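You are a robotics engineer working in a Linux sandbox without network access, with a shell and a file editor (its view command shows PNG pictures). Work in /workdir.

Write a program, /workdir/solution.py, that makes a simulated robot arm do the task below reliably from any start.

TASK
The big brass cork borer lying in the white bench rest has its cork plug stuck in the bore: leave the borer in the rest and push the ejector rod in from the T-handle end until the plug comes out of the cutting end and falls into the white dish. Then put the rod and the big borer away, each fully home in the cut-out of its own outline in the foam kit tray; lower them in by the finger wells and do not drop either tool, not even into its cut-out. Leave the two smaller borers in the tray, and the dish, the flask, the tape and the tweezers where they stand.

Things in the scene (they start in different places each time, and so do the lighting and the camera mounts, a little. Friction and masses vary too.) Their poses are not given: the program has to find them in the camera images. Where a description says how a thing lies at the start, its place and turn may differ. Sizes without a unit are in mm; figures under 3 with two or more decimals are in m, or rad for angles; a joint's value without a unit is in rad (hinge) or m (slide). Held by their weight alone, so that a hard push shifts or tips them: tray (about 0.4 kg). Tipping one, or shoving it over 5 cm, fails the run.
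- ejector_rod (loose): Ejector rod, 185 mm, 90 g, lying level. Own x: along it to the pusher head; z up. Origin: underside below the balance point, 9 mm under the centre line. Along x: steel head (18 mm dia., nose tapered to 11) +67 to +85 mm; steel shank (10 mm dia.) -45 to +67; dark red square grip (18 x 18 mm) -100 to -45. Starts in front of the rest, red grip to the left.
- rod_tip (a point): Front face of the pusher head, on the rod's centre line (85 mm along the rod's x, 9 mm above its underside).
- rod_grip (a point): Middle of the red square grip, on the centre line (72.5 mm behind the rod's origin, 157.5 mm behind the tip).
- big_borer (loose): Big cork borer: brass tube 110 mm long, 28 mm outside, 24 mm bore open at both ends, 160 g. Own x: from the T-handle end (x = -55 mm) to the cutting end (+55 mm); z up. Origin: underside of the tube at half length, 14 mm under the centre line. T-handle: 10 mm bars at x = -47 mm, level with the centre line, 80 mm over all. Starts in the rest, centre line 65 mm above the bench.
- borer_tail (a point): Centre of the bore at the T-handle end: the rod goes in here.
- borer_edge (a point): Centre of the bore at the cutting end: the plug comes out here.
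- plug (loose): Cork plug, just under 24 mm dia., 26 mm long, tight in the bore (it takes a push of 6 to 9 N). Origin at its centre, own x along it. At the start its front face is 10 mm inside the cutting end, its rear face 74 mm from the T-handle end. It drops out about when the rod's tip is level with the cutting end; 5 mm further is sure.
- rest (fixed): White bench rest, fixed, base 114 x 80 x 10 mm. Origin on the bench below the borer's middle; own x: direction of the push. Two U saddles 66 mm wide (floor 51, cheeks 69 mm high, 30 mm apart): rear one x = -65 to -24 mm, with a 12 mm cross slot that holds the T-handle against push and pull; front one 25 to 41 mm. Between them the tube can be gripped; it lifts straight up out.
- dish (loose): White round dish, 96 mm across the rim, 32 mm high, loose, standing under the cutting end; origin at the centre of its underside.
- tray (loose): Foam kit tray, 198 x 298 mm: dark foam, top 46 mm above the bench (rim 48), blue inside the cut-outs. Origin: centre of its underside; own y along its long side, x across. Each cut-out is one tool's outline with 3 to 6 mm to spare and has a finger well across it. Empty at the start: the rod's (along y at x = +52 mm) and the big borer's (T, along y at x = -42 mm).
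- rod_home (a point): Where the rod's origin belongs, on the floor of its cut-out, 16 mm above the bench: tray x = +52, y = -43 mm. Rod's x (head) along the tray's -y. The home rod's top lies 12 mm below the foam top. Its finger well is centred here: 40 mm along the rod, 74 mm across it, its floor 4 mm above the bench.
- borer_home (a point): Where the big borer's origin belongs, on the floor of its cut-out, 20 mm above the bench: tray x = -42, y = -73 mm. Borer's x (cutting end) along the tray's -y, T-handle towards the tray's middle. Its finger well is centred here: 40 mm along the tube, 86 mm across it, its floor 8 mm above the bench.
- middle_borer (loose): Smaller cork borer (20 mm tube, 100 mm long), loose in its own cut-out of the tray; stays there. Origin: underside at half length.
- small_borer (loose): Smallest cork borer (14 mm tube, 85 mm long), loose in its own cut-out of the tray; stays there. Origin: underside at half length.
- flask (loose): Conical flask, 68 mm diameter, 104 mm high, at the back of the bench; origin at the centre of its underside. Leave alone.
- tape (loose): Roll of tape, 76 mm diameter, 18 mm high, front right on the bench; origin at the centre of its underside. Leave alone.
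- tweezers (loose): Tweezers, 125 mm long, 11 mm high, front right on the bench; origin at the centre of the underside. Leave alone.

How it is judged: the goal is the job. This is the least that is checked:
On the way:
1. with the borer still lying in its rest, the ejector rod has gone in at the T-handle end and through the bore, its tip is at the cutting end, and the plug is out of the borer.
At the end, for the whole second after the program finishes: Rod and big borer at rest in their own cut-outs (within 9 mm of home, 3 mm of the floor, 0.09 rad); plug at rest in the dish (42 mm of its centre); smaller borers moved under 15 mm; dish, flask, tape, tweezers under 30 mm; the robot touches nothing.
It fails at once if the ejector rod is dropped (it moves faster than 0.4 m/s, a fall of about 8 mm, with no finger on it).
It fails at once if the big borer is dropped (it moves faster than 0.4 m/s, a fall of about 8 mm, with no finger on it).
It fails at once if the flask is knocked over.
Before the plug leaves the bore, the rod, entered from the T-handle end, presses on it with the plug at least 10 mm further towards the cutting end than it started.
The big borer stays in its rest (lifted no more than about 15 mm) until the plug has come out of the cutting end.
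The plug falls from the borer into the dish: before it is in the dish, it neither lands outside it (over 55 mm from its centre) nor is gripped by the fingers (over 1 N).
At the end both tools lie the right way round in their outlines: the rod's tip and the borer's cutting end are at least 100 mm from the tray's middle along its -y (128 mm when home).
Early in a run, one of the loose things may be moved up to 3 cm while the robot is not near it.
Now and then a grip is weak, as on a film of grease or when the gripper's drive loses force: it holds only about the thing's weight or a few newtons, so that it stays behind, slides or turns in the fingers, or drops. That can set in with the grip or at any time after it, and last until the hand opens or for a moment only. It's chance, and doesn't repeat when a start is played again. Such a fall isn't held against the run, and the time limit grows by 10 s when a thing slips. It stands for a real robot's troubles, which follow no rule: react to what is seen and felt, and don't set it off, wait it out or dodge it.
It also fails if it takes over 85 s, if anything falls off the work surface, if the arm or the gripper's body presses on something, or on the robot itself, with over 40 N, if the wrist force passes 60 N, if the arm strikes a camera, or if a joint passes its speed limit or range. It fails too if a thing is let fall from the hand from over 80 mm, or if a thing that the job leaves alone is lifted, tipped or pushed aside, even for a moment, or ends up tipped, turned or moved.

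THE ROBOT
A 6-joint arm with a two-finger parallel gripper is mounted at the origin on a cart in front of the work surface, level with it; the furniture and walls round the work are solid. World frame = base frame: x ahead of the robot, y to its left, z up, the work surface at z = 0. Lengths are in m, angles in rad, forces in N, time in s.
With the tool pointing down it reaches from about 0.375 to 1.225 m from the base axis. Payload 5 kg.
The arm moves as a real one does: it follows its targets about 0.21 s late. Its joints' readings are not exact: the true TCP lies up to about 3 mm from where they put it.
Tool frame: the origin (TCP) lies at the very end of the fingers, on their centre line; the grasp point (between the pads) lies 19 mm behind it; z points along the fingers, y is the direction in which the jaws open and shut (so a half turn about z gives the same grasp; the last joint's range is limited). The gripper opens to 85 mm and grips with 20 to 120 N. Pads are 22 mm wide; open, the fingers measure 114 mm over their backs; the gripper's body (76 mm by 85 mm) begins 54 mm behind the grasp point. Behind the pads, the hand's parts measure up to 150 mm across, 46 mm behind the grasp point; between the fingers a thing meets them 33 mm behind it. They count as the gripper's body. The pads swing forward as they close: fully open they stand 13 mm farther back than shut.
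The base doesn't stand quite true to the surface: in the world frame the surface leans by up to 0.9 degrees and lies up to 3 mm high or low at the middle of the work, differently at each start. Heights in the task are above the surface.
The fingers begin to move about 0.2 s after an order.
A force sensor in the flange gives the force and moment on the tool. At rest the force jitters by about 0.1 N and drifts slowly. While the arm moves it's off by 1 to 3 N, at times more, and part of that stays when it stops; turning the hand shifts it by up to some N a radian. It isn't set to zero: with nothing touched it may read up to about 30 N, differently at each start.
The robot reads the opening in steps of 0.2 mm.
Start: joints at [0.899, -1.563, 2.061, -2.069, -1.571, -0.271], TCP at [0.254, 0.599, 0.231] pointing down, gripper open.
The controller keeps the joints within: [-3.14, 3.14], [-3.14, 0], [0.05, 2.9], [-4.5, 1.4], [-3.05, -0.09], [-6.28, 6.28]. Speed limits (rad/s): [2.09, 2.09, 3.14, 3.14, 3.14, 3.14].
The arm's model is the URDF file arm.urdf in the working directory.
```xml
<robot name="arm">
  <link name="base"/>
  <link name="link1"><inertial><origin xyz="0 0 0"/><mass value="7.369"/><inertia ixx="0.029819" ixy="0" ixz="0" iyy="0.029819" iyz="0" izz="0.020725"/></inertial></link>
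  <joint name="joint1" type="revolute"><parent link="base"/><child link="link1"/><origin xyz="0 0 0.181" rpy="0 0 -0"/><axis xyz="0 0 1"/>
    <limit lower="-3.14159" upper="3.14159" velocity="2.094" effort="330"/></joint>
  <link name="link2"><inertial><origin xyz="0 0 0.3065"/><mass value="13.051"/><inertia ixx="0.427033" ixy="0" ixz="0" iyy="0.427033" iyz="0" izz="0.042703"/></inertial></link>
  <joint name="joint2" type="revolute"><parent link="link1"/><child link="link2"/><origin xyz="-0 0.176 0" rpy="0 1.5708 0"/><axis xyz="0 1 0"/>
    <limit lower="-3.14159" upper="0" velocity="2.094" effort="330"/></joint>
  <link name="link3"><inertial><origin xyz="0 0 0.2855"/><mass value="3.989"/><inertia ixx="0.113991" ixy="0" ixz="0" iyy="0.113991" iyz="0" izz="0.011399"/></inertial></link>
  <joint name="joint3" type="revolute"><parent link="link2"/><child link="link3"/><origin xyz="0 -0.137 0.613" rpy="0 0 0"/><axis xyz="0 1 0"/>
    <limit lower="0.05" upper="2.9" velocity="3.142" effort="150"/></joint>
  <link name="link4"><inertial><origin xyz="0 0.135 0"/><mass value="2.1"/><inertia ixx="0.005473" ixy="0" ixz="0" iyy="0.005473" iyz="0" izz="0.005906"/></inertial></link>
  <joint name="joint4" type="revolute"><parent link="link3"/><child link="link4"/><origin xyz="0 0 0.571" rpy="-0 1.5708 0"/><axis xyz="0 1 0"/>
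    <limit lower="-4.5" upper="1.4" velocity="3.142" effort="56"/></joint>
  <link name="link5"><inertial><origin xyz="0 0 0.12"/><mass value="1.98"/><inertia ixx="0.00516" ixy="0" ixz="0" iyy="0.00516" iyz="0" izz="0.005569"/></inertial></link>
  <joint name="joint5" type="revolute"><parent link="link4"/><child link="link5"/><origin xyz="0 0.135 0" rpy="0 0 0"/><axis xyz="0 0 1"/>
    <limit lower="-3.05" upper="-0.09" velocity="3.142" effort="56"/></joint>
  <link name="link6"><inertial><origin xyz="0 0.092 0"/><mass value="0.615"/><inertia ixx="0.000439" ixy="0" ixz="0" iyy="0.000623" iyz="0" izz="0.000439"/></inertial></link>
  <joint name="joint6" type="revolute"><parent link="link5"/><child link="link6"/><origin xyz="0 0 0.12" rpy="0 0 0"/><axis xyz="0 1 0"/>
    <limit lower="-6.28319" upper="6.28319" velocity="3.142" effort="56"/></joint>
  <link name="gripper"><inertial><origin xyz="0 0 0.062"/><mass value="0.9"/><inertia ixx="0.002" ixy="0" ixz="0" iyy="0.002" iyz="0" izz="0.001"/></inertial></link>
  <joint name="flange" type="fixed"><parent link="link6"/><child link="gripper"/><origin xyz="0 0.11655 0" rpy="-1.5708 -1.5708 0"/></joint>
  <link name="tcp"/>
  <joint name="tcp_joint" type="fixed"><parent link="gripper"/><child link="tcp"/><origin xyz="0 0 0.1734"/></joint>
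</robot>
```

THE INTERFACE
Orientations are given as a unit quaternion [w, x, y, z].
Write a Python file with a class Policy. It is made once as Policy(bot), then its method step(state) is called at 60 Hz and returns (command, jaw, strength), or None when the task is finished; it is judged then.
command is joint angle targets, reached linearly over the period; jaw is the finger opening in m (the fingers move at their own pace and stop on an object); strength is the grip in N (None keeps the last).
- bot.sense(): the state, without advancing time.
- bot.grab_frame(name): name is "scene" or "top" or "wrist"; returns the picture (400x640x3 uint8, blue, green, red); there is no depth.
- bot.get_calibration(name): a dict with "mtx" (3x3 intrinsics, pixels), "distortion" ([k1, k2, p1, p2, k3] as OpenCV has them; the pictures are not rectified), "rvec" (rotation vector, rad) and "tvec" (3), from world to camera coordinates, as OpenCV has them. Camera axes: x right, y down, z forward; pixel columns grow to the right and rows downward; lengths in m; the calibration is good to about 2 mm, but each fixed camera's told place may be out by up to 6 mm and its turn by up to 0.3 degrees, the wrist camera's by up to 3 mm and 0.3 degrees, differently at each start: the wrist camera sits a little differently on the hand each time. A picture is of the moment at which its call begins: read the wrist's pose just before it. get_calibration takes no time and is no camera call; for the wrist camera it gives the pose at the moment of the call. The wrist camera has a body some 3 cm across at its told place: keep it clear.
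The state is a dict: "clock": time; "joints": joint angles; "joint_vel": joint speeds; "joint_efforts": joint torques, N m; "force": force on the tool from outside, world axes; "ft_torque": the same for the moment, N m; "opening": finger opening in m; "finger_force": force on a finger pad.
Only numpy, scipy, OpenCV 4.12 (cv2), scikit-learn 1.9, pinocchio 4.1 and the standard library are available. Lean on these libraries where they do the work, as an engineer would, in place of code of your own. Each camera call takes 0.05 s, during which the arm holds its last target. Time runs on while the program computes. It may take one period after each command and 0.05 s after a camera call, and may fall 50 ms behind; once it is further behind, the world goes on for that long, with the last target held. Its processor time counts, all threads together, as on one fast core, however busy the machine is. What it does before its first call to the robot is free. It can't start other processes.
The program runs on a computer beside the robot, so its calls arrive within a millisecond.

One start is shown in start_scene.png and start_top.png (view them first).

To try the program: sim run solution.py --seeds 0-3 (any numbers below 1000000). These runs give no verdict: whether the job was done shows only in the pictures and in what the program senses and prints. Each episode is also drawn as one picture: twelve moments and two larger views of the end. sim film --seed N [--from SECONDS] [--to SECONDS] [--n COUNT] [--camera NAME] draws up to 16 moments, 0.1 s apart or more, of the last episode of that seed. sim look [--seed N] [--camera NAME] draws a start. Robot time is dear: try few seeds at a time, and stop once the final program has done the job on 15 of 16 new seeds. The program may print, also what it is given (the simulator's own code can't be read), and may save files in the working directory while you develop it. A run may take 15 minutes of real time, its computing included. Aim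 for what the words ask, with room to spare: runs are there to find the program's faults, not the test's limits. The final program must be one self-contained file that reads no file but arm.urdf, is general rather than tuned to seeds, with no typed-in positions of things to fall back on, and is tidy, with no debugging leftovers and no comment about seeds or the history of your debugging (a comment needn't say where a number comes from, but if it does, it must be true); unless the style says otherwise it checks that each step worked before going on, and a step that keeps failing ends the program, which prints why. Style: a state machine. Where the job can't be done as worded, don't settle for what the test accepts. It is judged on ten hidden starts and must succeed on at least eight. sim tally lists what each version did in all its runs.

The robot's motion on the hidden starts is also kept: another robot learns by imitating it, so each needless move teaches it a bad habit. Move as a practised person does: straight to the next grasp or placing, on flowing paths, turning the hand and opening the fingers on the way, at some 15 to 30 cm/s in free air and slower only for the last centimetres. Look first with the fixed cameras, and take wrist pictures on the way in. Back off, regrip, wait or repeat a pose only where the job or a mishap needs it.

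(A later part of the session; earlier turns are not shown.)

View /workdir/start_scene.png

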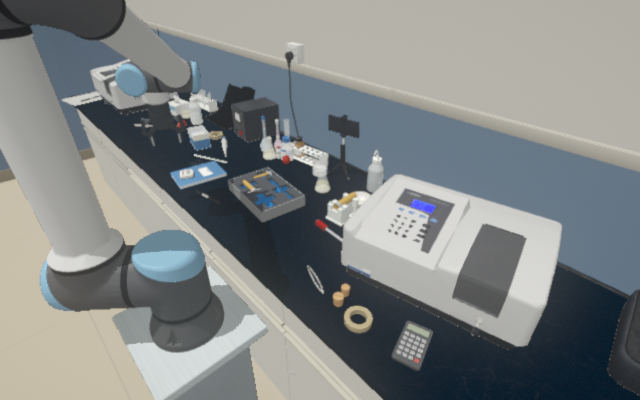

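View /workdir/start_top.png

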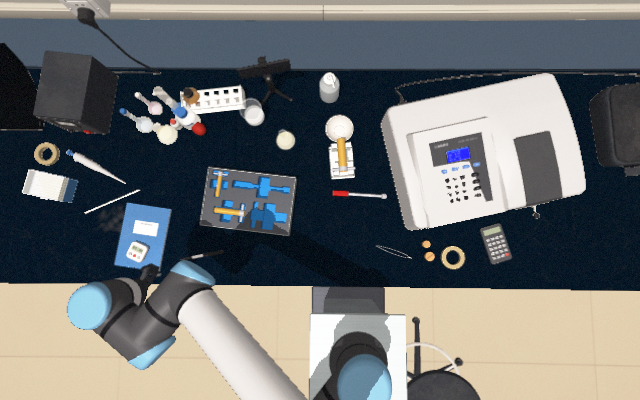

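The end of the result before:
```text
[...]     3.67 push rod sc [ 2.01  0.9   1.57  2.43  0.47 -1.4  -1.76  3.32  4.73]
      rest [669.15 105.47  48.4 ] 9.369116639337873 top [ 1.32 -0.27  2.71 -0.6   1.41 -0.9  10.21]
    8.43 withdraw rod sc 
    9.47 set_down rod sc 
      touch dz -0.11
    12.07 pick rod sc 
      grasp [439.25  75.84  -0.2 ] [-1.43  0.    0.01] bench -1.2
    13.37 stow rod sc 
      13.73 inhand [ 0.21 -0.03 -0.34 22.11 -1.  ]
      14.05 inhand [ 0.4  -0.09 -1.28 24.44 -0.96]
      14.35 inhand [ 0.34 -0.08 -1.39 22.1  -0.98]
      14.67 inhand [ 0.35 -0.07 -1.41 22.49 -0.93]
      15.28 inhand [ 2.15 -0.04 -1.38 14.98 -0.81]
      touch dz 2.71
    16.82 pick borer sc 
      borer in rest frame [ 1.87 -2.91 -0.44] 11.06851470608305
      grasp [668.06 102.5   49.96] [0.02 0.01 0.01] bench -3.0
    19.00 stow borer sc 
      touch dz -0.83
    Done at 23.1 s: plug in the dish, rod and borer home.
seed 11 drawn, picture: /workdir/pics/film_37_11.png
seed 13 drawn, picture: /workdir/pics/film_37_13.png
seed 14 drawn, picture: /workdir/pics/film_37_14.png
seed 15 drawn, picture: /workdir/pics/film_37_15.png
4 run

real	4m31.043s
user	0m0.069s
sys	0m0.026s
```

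```bash
cd /workdir; cat > dev/lat.py <<'E'
from dev.replay import *
from solution import *
import sys
for f in sorted(glob.glob('data/run_*'))[int(sys.argv[1]):]:
    L,P=load('/workdir/'+f);out=[]
    for p in P:
        if p[4]!='push' or p[0]!='wrist' or p[1]['finger_force']<60:continue
        o=pol(p);o.grasp=BY_GRIP;o.held=p[7];o.rest=o.scene.pose(BORER)
        d=o.depth()
        if d<.068:continue
        v=view(p);cam=inverse(o.scene.camera(v))
        x,_,e=fit_edges(v,borer_edges,lambda x:cam@o.rest@frame((x[0]-.04,x[1],x[2]),(0,0,x[3]))@frame((.04,0,0)),np.zeros(4),np.diag(np.square([.004,.004,.0005,.01])))
        if len(e)>8:out.append(np.r_[d,x]*1e3)
    tw=[p for p in P if p[0]=='top']
    if out:print(f[-5:],'lag %.1f'%(scene(P[-1]).mean[30]*1e3),'first',np.round(out[0],1),'last',np.round(out[-1],1))
E
python -m dev.lat 1; python - <<'E'
from dev.replay import *
L,P=load('87760');trace(L,5.2,7.4,6);peaks(L);trace(L,15.4,16.3,4)
for i,p in enumerate(P[4:15],4):print(i,p[0],'%.2f'%p[1]['clock'],P[i+1][5][:9]*1e3,P[i+1][5][14:17]*1e3,P[i+1][5][19:22]*1e3,P[i+1][5][30]*1e3)
E
```

```text
15799 lag 4.0 first [81.5  0.6  0.5  0.   2.3] last [113.3   0.5   0.4   0.    1.6]
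23703 lag 4.0 first [74.8  1.   1.4  0.2  5. ] last [114.8   0.3   1.2   0.4   7.6]
31650 lag 4.0 first [73.1 -0.2  0.2  0.1  1.4] last [113.4   0.5   0.2   0.3   3.4]
_7341 lag 4.0 first [73.1 -0.3 -0.1  0.   4.6] last [112.9   0.7  -0.1  -0.    6.5]
53638 lag 4.0 first [76.4  1.1 -1.4  0.   4.1] last [115.    0.9  -1.6  -0.    5.8]
61322 lag 4.0 first [77.6  1.6 -0.9  0.   2.2] last [115.2   1.4  -1.    0.    1.8]
69579 lag 4.0 first [76.9  0.6 -0.5  0.   3.9] last [115.    0.4  -0.6   0.    4.3]
73172 lag 4.0 first [73.8  0.3 -0.3  0.1 -0.1] last [113.7   0.5  -0.3   0.2   0.3]
81503 lag 4.0 first [73.7  0.8  1.6  0.2 -0. ] last [113.3  -0.3   1.4   0.3  -1.7]
61183 lag 4.0 first [73.7 -0.1  0.5 -0.   7.1] last [81.5  0.9  0.5 -0.1  5.9]
76554 lag 4.0 first [78.8  2.3  1.2  0.3  4.9] last [111.    0.6   1.3   1.5   8.4]
45042 lag 4.0 first [84.8  1.6 -0.  -0.1  4.4] last [115.    1.5   0.   -0.1   4.1]
84734 lag 4.0 first [81.4  2.3  0.3  0.1  6. ] last [113.3   2.    0.2   0.2   4.7]
39802 lag 9.1 first [73.   1.3  0.2  0.   1.7] last [113.6   1.9   0.    0.1   3.7]
63848 lag 0.6 first [80.8  0.6  0.  -0.   5.4] last [113.6   0.6  -0.   -0.    6.9]
71164 lag -0.8 first [73.  -0.3 -0.6  0.2  1. ] last [113.6   0.3  -0.6   0.3   0.4]
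87760 lag 10.5 first [80.2  1.9 -0.6 -0.   1.2] last [113.1   1.5  -0.7  -0.1   2.7]
5.25 push [418.9 116.4  56.3] -0.16 v123 [0. 0. 0.] [0. 0. 0.] 15.7 88
5.35 push [426.8 109.1  56.4] -0.06 v94 [ 1.2 -0.5  0.1] [-0.02  0.04  0.02] 15.7 88
5.45 push [433.2 105.1  56.4] -0.01 v59 [-0.8  1.2  0.5] [0.01 0.04 0.03] 15.7 88
5.60 push [440.1 103.6  56.3] 0.01 v41 [-1.   0.8 -1.2] [0.07 0.07 0.02] 15.7 88
5.70 push [444.2 103.4  56.3] 0.01 v41 [-1.2  1.1  0.4] [0.07 0.07 0.04] 15.7 88
5.85 push [450.3 103.4  56.2] 0.01 v40 [-1.8  0.4 -0.8] [0.1  0.03 0.03] 15.7 88
5.95 push [454.2 103.4  56.2] 0.01 v40 [-1.4  0.9 -0.6] [0.07 0.08 0.02] 15.7 88
6.05 push [458.3 103.5  56.2] 0.01 v42 [-1.7  1.9  0.7] [0.06 0.07 0.04] 15.7 88
6.20 push [466.9 103.6  56.2] 0.01 v75 [-2.   1.6  0.9] [0.08 0.15 0.03] 15.7 88
6.30 push [475.9 103.6  56.2] 0.01 v100 [-1.6  0.8  1. ] [0.09 0.1  0.03] 15.7 88
6.45 push [492.  103.7  56.2] 0.01 v109 [-0.5  0.4  1. ] [0.09 0.01 0.03] 15.7 88
6.55 push [502.8 103.8  56.1] 0.01 v109 [-1.5  1.6 -0.2] [0.08 0.1  0.01] 15.7 88
6.65 push [513.2 103.9  56.1] 0.01 v98 [-1.4  1.  -0.1] [0.07 0.01 0.02] 15.7 88
6.80 push [524.6 104.   56. ] 0.01 v55 [-1.3  1.6 -0.4] [0.09 0.02 0.03] 15.7 88
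6.95 push [531.5 104.1  55.9] 0.01 v41 [-1.2  1.7  0.4] [0.08 0.04 0.  ] 15.7 88
7.05 push [535.2 104.2  55.6] 0.01 v40 [-5.1  1.3  0.9] [0.07 1.03 0.01] 15.7 88
7.20 push [541.2 104.3  55.6] 0.01 v38 [-4.4  0.5  0.5] [0.08 1.02 0.01] 15.7 88
7.35 push [547.2 104.4  55.5] 0.01 v39 [-4.3  1.5  0.5] [0.05 0.99 0.04] 15.7 88
peaks [(3.57, 'pick', 33), (11.82, 'set_down', 16), (16.08, 'stow', 14), (18.9, 'pick', 34), (21.98, 'stow', 12)]
15.40 stow [600.5 349.8  73.5] -1.39 v143 [0. 0. 0.] [0. 0. 0.] 7.9 41
15.47 stow [601.2 350.6  64.4] -1.39 v131 [-1.6 -0.6 -0.8] [-0.05  0.02 -0.01] 7.9 41
15.53 stow [601.9 350.8  56.3] -1.39 v116 [-2.3 -0.9 -1.9] [-0.06 -0.01 -0.03] 7.9 41
15.60 stow [602.3 350.9  49. ] -1.39 v100 [-1.1 -0.4 -1.9] [-0.08  0.02 -0.  ] 7.9 41
15.67 stow [602.5 350.9  42.8] -1.39 v88 [-1.9 -0.5 -3.4] [-0.08  0.03 -0.01] 7.9 41
15.73 stow [602.5 351.   37.1] -1.39 v84 [-1.2 -0.9 -2.8] [-0.09  0.01 -0.01] 7.9 41
15.80 stow [602.6 351.   31.7] -1.39 v80 [-1.7  0.4 -1.9] [-0.07  0.02 -0.02] 7.9 41
15.87 stow [602.5 351.   26.7] -1.39 v69 [-1.4  1.  -2.4] [-0.1   0.01 -0.01] 7.9 41
15.93 stow [602.4 351.   22.7] -1.39 v49 [-1.1 -1.3 -1.9] [-0.1   0.02 -0.03] 7.9 41
16.00 stow [602.4 351.   20.2] -1.39 v26 [-1.9 -1.7 -1.4] [-0.1   0.01 -0.02] 7.9 41
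16.07 stow [602.5 351.   19. ] -1.39 v13 [-3.9 -1.6 11.2] [-0.42  0.75 -0.01] 7.9 43
16.13 stow [603.  351.1  19.1] -1.39 v2 [-3.1 -1.2  9.2] [-0.33  0.6  -0.01] 7.9 42
16.20 stow [603.  351.1  19.1] -1.39 v2 [-1.1 -0.3  4.3] [-0.08 -0.02 -0.02] 7.9 42
16.27 stow [602.8 351.1  19.2] -1.39 v11 [-0.2 -0.5 -1. ] [-0.1  -0.02 -0.01] 9.4 12
4 wrist 0.82 [ 2.    0.69  1.8   0.86  0.85 -0.26  0.    0.    0.  ] [  438.65    78.9  -1429.49] [669.64 108.36   0.  ] 4.0
5 wrist 1.12 [ 2.    0.69  1.8   0.86  0.85 -0.26  0.    0.    0.  ] [  438.65    78.9  -1429.49] [669.64 108.36   0.  ] 4.0
6 wrist 1.43 [ 2.    0.69  1.8   0.86  0.85 -0.26  0.    0.    0.  ] [  438.65    78.9  -1429.49] [669.64 108.36   0.  ] 4.0
7 wrist 1.75 [ 2.    0.69  1.8   0.86  0.85 -0.26  0.    0.    0.  ] [  438.65    78.9  -1429.49] [669.64 108.36   0.  ] 4.0
8 wrist 2.05 [ 2.01  0.7   1.78  0.9   0.7  -0.39  0.08 -1.41  2.58] [  437.41    75.6  -1441.99] [669.64 108.36   0.  ] 4.35175727217598
9 top 2.13 [ 1.96  0.71  1.76  0.85  0.81 -0.88  0.9  -2.1  -0.97] [  437.93    76.58 -1436.21] [668.2  105.47   7.34] 7.389078444378636
10 wrist 2.35 [ 1.95  0.83  1.63  1.86  0.86 -1.41 -0.27 -0.27  1.41] [  438.54    76.12 -1432.97] [668.82 105.48   8.79] 9.270978819856545
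11 top 2.43 [ 1.96  0.83  1.63  1.87  0.85 -1.4  -0.06 -0.28 -0.38] [  438.55    76.12 -1432.97] [668.8  105.48   8.86] 9.266156220640552
12 wrist 2.55 [ 2.01  0.9   1.57  2.43  0.47 -1.4  -1.76  3.32  4.73] [  438.63    75.91 -1431.98] [668.91 105.64   9.36] 10.205081281001291
13 wrist 3.62 [ 2.01  0.9   1.57  2.43  0.47 -1.4  -1.76  3.32  4.73] [  438.63    75.91 -1431.98] [668.91 105.64   9.36] 10.205081281001291
14 wrist 3.98 [ 2.01  0.9   1.57  2.43  0.47 -1.4  -1.76  3.32  4.73] [  438.63    75.91 -1431.98] [668.91 105.64   9.36] 10.205081281001291
```

```bash
cd /workdir && wc -l solution.py && sed -n 1,420p solution.py
```

```bash
cd /workdir && sed -n 420,800p solution.py
```

```bash
cd /workdir && sed -n '800,$p' solution.py
```

```text
1337 solution.py
"""Eject the plug from the big cork borer, then put the rod and the borer away.

The top camera finds the rod, the borer and the tray. Wrist pictures taken on
the move refine them: the edges of each thing's model are fitted to the picture
in one Kalman filter, which also holds the lean of the bench and the error of
the camera's mount. The same edge fit watches a held tool for slips. Motion is
a sum of overlapping smooth strokes, so a goal can change without a stop. The
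job itself is the state machine in `Policy`.

Units are m, rad, N and s, except that shapes are written in mm.
"""
from collections import Counter, deque
from dataclasses import dataclass
from enum import Enum, auto
from functools import lru_cache
from typing import Callable

import cv2
import numpy as np
import pinocchio as pin

cv2.setNumThreads(1)

MM = 1e-3
PERIOD = 1 / 60
DOWN = np.diag([1.0, -1.0, -1.0, 1.0])


# ---------------------------------------------------------------- geometry

def frame(shift=(0, 0, 0), turn=(0, 0, 0)):
    """Homogeneous transform from a shift and a rotation vector."""
    pose = np.eye(4)
    pose[:3, :3] = pin.exp3(np.array(turn, float))
    pose[:3, 3] = shift
    return pose


def inverse(pose):
    return np.linalg.inv(pose)


def apply(pose, points):
    return np.asarray(points) @ pose[:3, :3].T + pose[:3, 3]


def heading(pose):
    return np.arctan2(pose[1, 0], pose[0, 0])


def pitch(pose):
    """How far the pose's x axis dips below the horizontal."""
    return -np.arcsin(pose[2, 0])


def wrap(angle):
    return (angle + np.pi) % (2 * np.pi) - np.pi


def raised(pose, height):
    return frame((0, 0, height)) @ pose


# ------------------------------------------------------------ shape models

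# Colour channels in which a thing outshines its surroundings: weights of B, G
# and R, and the share by which the channel must fall across a true edge.
RED, BRASS, BLUE, STEEL = range(4)
CHANNELS = np.float32([[-.5, -.5, 1], [-1, .5, .5], [1, 0, -1], [0, 0, 1]])
EDGE_FALL = np.array([0.55, 0.55, 0.6, 0.3])


def edge(points, tangents, channel):
    """Rows of point, tangent and channel. The thing is left of the tangent."""
    points = np.atleast_2d(points)
    return np.column_stack([points, np.broadcast_to(tangents, points.shape),
                            np.full(len(points), channel)])


def line(start, end, channel, spacing=3.0):
    span = np.subtract(end, start)
    length = np.linalg.norm(span)
    points = np.linspace(start, end, int(length / spacing) + 2)
    return edge(points, span / length, channel)


def towards_eye(eye, y, z):
    """Distance of the eye from a line along x, and two normals of the line."""
    distance = np.hypot(eye[1] - y, eye[2] - z)
    up = np.array([0, eye[1] - y, eye[2] - z]) / distance
    return distance, up, np.array([0, up[2], -up[1]])


def flank(eye, side, x0, x1, radius, z, channel, y=0.0):
    """The left (side 1) or right (-1) outline of a cylinder along x."""
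    distance, up, left = towards_eye(eye, y, z)
    sine = min(radius / distance, 1.0)
    offset = radius * (sine * up + side * np.sqrt(1 - sine ** 2) * left)
    ends = np.array([[x1, y, z], [x0, y, z]]) + offset
    return line(*ends[::side], channel)


def arc(eye, facing, x, radius, z, channel, solid=False):
    """The outline of a cylinder's front (facing 1) or rear (-1) end.

    That is the near half of the rim, or the far half if the end faces the eye,
    unless the body goes on beyond it (`solid`) in another colour.
    """
    _, up, left = towards_eye(eye, 0.0, z)
    half = 1 if solid or facing * (x - eye[0]) > 0 else -1
    angles = np.linspace(-0.7, 0.7, 9)[:, None]
    points = [x, 0, z] + radius * (half * np.cos(angles) * up + np.sin(angles) * left)
    return edge(points, facing * (np.cos(angles) * left - half * np.sin(angles) * up), channel)


def rod_edges(eye):
    # The red of the grip is broken by a grey band near each end.
    edges = [line((-48.1, -5, 18), (-48.1, 5, 18), RED, 1.5),
             line((-96.9, 5, 18), (-96.9, -5, 18), RED, 1.5)]
    for side in (1, -1):
        corner_z = 2 if side * eye[1] > 9 else 16
        edges.append(flank(eye, side, -95, -50, 2, corner_z, RED, y=7 * side))
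        edges.append(flank(eye, side, -36, 60, 5, 9, STEEL))
        edges.append(flank(eye, side, 71, 77, 9, 9, STEEL))
    if eye[0] > -15:
        edges.append(line((-46.1, 5, 17.6), (-46.1, -5, 17.6), RED, 1.5))
    if -60 < eye[0] < 130:
        edges.append(arc(eye, 1, 85, 5.5, 9, STEEL))
    return np.vstack(edges)


def grip_edges(eye):
    """The rod's red grip alone, for when the white rest lies behind the shank."""
    edges = rod_edges(eye)
    return edges[edges[:, 6] == RED]


BRASS_START = -39.5        # the steel collar of the T-handle covers the tube up to here


def borer_edges(eye):
    edges = [arc(eye, 1, 54.8, 12.5, 14, BRASS), arc(eye, -1, BRASS_START, 14, 14, BRASS, solid=True)]
    for side in (1, -1):
        behind_cheeks = side * eye[1] > 0.2 * eye[2]
        span = (-20, 20) if behind_cheeks else (-36, 46)
        edges.append(flank(eye, side, *span, 13.8, 14, BRASS))
    return np.vstack(edges)


def pad_edges(_eye):
    """The grey side faces of the wide open finger pads, in the tool frame."""
    x, inner, outer, tip, root = 10.5, 44.6, 49.8, -17.7, -49
    return np.vstack([
        line((x, inner, tip - 2), (x, inner, root), STEEL, 1.5),
        line((x, outer - 1, tip), (x, inner + 1, tip), STEEL, 0.5),
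        line((x, outer, root), (x, outer, tip - 2), STEEL, 1.5),
        line((x, -inner, root), (x, -inner, tip - 2), STEEL, 1.5)])


# The rod's and the big borer's cut-outs as they appear in pictures: rectangles x0, x1, y0, y1.
CUT_OUTS = np.array([(39, 65, -2, 62), (43.5, 60.5, -112, 2), (39.5, 64.5, -133, -108),
                     (15, 89, -63, -23), (-59.5, -24.5, -134, -12),
                     (-86, 2, -34.5, -17.5), (-86, 2, -93, -53)], float)
FOAM_TOP, BLUE_TOP = 46.0, 34.4


def cut_out_outline():
    edges = []
    for index, (x0, x1, y0, y1) in enumerate(CUT_OUTS):
        corners = np.array([(x0, y0, 0), (x1, y0, 0), (x1, y1, 0), (x0, y1, 0)])
        sides = []
        for a, b in zip(corners, np.roll(corners, -1, axis=0)):
            chamfer = 5 * (b - a) / np.linalg.norm(b - a)
            sides.append(line(a + chamfer, b - chamfer, BLUE, 4.0))
        sides = np.vstack(sides)
        others = np.delete(CUT_OUTS, index, axis=0) + [-5, 5, -5, 5]
        x, y = sides[:, :1], sides[:, 1:2]
        merged = (x > others[:, 0]) & (x < others[:, 1]) & (y > others[:, 2]) & (y < others[:, 3])
        edges.append(sides[~merged.any(axis=1)])
    return np.vstack(edges)


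TRAY_OUTLINE = cut_out_outline()


def tray_edges(eye):
    """The blue ends at the foam's top, or lower where a wall faces the eye."""
    edges = TRAY_OUTLINE.copy()
    inward = np.column_stack([-edges[:, 4], edges[:, 3]])
    wall_seen = np.sum(inward * (eye[:2] - edges[:, :2]), axis=1) > 0
    edges[:, 2] = np.where(wall_seen, BLUE_TOP, FOAM_TOP)
    return edges


@dataclass(frozen=True, eq=False)
class Part:
    name: str
    edges: Callable        # eye position -> edges, in the part's own frame
    patches: dict          # channel -> weight and rectangles of that colour, from above
    patch_height: float
    radius: float          # of a circle about the origin that holds the patches


ROD = Part("rod", rod_edges,
           {RED: (0.5, [(-100, -45, -9, 9)]),
            STEEL: (0.5, [(-45, 67, -5, 5), (67, 85, -9, 9)])}, 11, 115)
BORER = Part("borer", borer_edges,
             {BRASS: (0.8, [(BRASS_START, 55, -14, 14)]),
              STEEL: (0.2, [(-52, -42, -40, 40)])}, 15, 80)
TRAY = Part("tray", tray_edges, {BLUE: (1.0, CUT_OUTS)}, 41, 165)


# ------------------------------------------------------------------ vision

GOOD_MATCH = 0.45


class View:
    """One picture and the told pose of the camera that took it.

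    For a wrist picture, `hand` is the hand's pose and `hand_before` its pose `TICK` earlier.
    """

    TICK = 0.001
    FINGER_ROW = 254       # the hand hides the wrist picture from here down

    def __init__(self, image, calibration, hand=None, hand_before=None):
        self.image = image
        self.matrix = calibration["mtx"]
        self.k1 = calibration["distortion"][0]
        self.camera = inverse(frame(calibration["tvec"], calibration["rvec"]))
        self.hand = hand
        self.last_row = image.shape[0] - 4 if hand is None else self.FINGER_ROW
        self.hidden_columns = (0, 0)
        self.trail = np.zeros(6)       # the camera's shift and turn per second into the past
        if hand is not None:
            back = inverse(self.camera) @ hand_before @ inverse(hand) @ self.camera
            self.trail = np.concatenate([back[:3, 3], pin.log3(back[:3, :3])]) / self.TICK

    def project(self, points):
        """Pixels of points given in the camera's frame."""
        plane = points[..., :2] / np.maximum(points[..., 2:], 0.01)
        plane = plane * (1 + self.k1 * (plane[..., :1] ** 2 + plane[..., 1:] ** 2))
        return plane * np.diag(self.matrix)[:2] + self.matrix[:2, 2]

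    def shows(self, pixels, last_row=None):
        u, v = pixels[..., 0], pixels[..., 1]
        left, right = self.hidden_columns
        return ((u > 4) & (u < self.image.shape[1] - 5) & ((u < left) | (u > right))
                & (v > 4) & (v < (last_row or self.last_row)))

    def hide_held_tool(self):
        """Leave out the strip of the picture that a held tool covers."""
        sides = apply(inverse(self.camera) @ self.hand, [(0.06, -0.02, -0.01), (0.06, 0.02, -0.01)])
        self.hidden_columns = self.project(sides)[:, 0]

    def sample(self, pixels):
        return cv2.remap(self.image, pixels.astype(np.float32), None, cv2.INTER_LINEAR,
                         borderMode=cv2.BORDER_REPLICATE).astype(np.float32)


def grid(plane, half_cells, cell):
    """A square of world points on the xy plane of a pose; columns run along x."""
    steps = np.arange(-half_cells, half_cells + 1) * cell
    return np.float32(plane[:3, 3] + steps[None, :, None] * plane[:3, 0]
                      + steps[:, None, None] * plane[:3, 1])


def colour_mask(plan, channel, cell):
    level = plan @ CHANNELS[channel]
    if channel == STEEL:
        size = int(0.024 / cell) | 1
        return cv2.morphologyEx(level, cv2.MORPH_TOPHAT, np.ones((size, size), np.uint8)) > 40
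    return level > 0.33 * (np.maximum(plan[..., 0], plan[..., 2]) + 30)


@lru_cache(maxsize=None)
def template(part, channel, angle, cell):
    """Weights that reward a colour on the part's patches and punish it round them.

    Returns them cropped, with the crop's row and column in the part's square.
    """
    weight, rectangles = part.patches[channel]
    half = int(part.radius * MM / cell)
    inside = np.zeros((2 * half + 1,) * 2, np.uint8)
    turn = frame(turn=(0, 0, angle))[:2, :2] * MM / cell
    for x0, x1, y0, y1 in rectangles:
        corners = np.array([(x0, y0), (x1, y0), (x1, y1), (x0, y1)]) @ turn.T + half
        cv2.fillConvexPoly(inside, np.round(corners * 16).astype(np.int32), 1, shift=4)
    size = 2 * round(0.008 / cell) + 1
    grown = cv2.dilate(inside, np.ones((size, size), np.uint8))
    band = grown - inside
    weights = np.float32(weight * (inside / inside.sum() - band / band.sum()))
    column, row, width, height = cv2.boundingRect(grown)
    return weights[row:row + height, column:column + width].copy(), row, column


def match(view, camera, part, guess, reach, turn, cell, ignore=None):
    """Slide and turn a part's colour patches about a guessed pose to fit a picture.

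    Returns the score (1 is perfect; what is out of sight counts as 0) and the
    best pose. `ignore` marks world points to leave out.
    """
    half, free = int(part.radius * MM / cell), int(reach / cell)
    points = grid(guess @ frame((0, 0, part.patch_height * MM)), half + free, cell)
    pixels = view.project(apply(inverse(camera).astype(np.float32), points))
    plan, valid = view.sample(pixels), view.shows(pixels)
    if ignore is not None:
        valid &= ~ignore(points)
    masks = {channel: np.float32((colour_mask(plan, channel, cell) - 0.5) * valid)
             for channel in part.patches}
    step = 2.5 * cell / (part.radius * MM)
    best_score, best_pose = -1.0, guess
    for angle in step * np.arange(-round(turn / step), round(turn / step) + 1):
        scores = 0
        for channel, mask in masks.items():
            weights, row, column = template(part, channel, angle, cell)
            window = mask[row:row + weights.shape[0] + 2 * free,
                          column:column + weights.shape[1] + 2 * free]
            scores = scores + cv2.matchTemplate(window, weights, cv2.TM_CCORR)
        _, score, _, (column, row) = cv2.minMaxLoc(scores)
        if score > best_score:
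            shift = ((column - free) * cell, (row - free) * cell, 0)
            best_score, best_pose = score, guess @ frame(shift, (0, 0, angle))
    return best_score, best_pose


def search(view, camera, part, guess, reach, turn, ignore=None):
    """A coarse match over a wide area, then a fine one."""
    _, rough = match(view, camera, part, guess, reach, turn, 4 * MM, ignore)
    return match(view, camera, part, rough, 8 * MM, 0.08, 1.5 * MM, ignore)


def find_edges(view, edges, pose, reach, exposure, last_row):
    """Search across each model edge for the one in the picture.

    An edge that the camera's motion smears is searched in longer strides.
    Returns the edges found, their normals in the picture, their offsets and strides (px).
    """
    seen = apply(pose, edges[:, :3] * MM)
    pixels = view.project(seen)
    shown = view.shows(pixels, last_row)
    if not shown.any():
        return edges[:0], np.zeros((0, 2)), np.zeros(0), np.zeros(0)
    edges, seen, pixels = edges[shown], seen[shown], pixels[shown]
    along = view.project(seen + 1e-4 * edges[:, 3:6] @ pose[:3, :3].T) - pixels
    normals = np.column_stack([-along[:, 1], along[:, 0]]) / np.linalg.norm(along, axis=1)[:, None]
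    smear = view.project(apply(frame(*np.split(exposure * view.trail, 2)), seen)) - pixels
    strides = np.hypot(1.0, np.sum(smear * normals, axis=1) / 3.5)
    channels = edges[:, 6].astype(int)

    steps = np.arange(-reach - 2, reach + 3)
    colours = view.sample(pixels[:, None] + steps[None, :, None] * (strides[:, None] * normals)[:, None])
    level = np.einsum("nsc,nc->ns", colours, CHANNELS[channels])
    inner, outer = level[:, :-4], level[:, 4:]
    plausible = (inner > 35) & (inner - outer > EDGE_FALL[channels, None] * inner)
    slope = (level[:, 1:-3] - level[:, 3:-1]) * plausible
    peak = np.argmax(slope / (1 + (strides[:, None] * steps[2:-2] / reach) ** 2), axis=1)

    rows = np.arange(len(edges))
    window = peak[:, None] + np.arange(4)
    falls = np.maximum(-np.diff(level, axis=1)[rows[:, None], window], 1e-3)
    offsets = strides * np.sum(falls * (steps[window] + 0.5), axis=1) / falls.sum(axis=1)
    found = slope[rows, peak] > 12
    return edges[found], normals[found], offsets[found], strides[found]


def fit_edges(view, outline, pose_of, mean, covariance, reaches=(11, 5, 3), exposure=0.0, last_row=None):
    """Kalman update of a state from one thing's edges in a picture.

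    `pose_of` maps the state to the thing's pose in the camera's frame. The
    picture's own small pose error and the blooming of each colour channel are
    estimated along with it. Returns the mean, the covariance and the edges
    that agree with the result.
    """
    size = len(mean)
    prior_mean = np.concatenate([mean, np.zeros(10)])
    prior = np.diag(np.repeat([0, 0.15 * MM, 0.0004, 0.3], [size, 3, 3, 4]) ** 2)
    prior[:size, :size] = covariance

    def pose_at(state):
        return frame(state[size:size + 3], state[size + 3:size + 6]) @ pose_of(state[:size])

    state, pose = prior_mean, pose_at(prior_mean)
    slopes = np.array([(pose_at(state + step) - pose)[:3] / 1e-6
                       for step in 1e-6 * np.eye(size + 10)])
    for reach in reaches:
        edges, normals, offsets, strides = find_edges(
            view, outline(inverse(pose)[:3, 3] / MM), pose, reach, exposure, last_row)
        if len(edges) < 8:
            return mean, covariance, edges[:0]
        points = np.column_stack([edges[:, :3] * MM, np.ones(len(edges))])
        seen = points @ pose[:3].T
        gradient = np.column_stack([normals, -np.sum(normals * seen[:, :2], axis=1) / seen[:, 2]])
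        gradient *= view.matrix[0, 0] / seen[:, 2:]
        jacobian = (gradient[:, :, None] * points[:, None]).reshape(-1, 12) @ slopes.reshape(-1, 12).T
        jacobian[:, -4:] = np.eye(4)[edges[:, 6].astype(int)]
        innovation = offsets + jacobian[:, :-4] @ (state - prior_mean)[:-4]
        weights = np.ones(len(edges))
        for scale in (reach / 2, reach / 4, 0.6, 0.6):
            weighted = jacobian.T * weights / (0.5 * strides ** 2) ** 2
            posterior = np.linalg.solve(np.eye(size + 10) + prior @ weighted @ jacobian, prior)
            change = posterior @ weighted @ innovation
            residuals = (innovation - jacobian @ change) / strides
            weights = 1 / (1 + (residuals / scale) ** 2)
        state = prior_mean + change
        pose = pose_at(state)
    posterior = posterior[:size, :size]
    return state[:size], (posterior + posterior.T) / 2, edges[np.abs(residuals) < 1.2]


class Scene:
    """Kalman filter over the errors of both cameras' poses, the bench and the parts.

    The bench is a height and two leans. A part is x, y and heading on the
    bench, its height above it and its pitch. The lag is how far the middle of
    a wrist picture's exposure lies before its told moment.
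    """

    MOUNT, BENCH, TOP, LAG = slice(0, 6), slice(6, 9), slice(24, 30), 30
```

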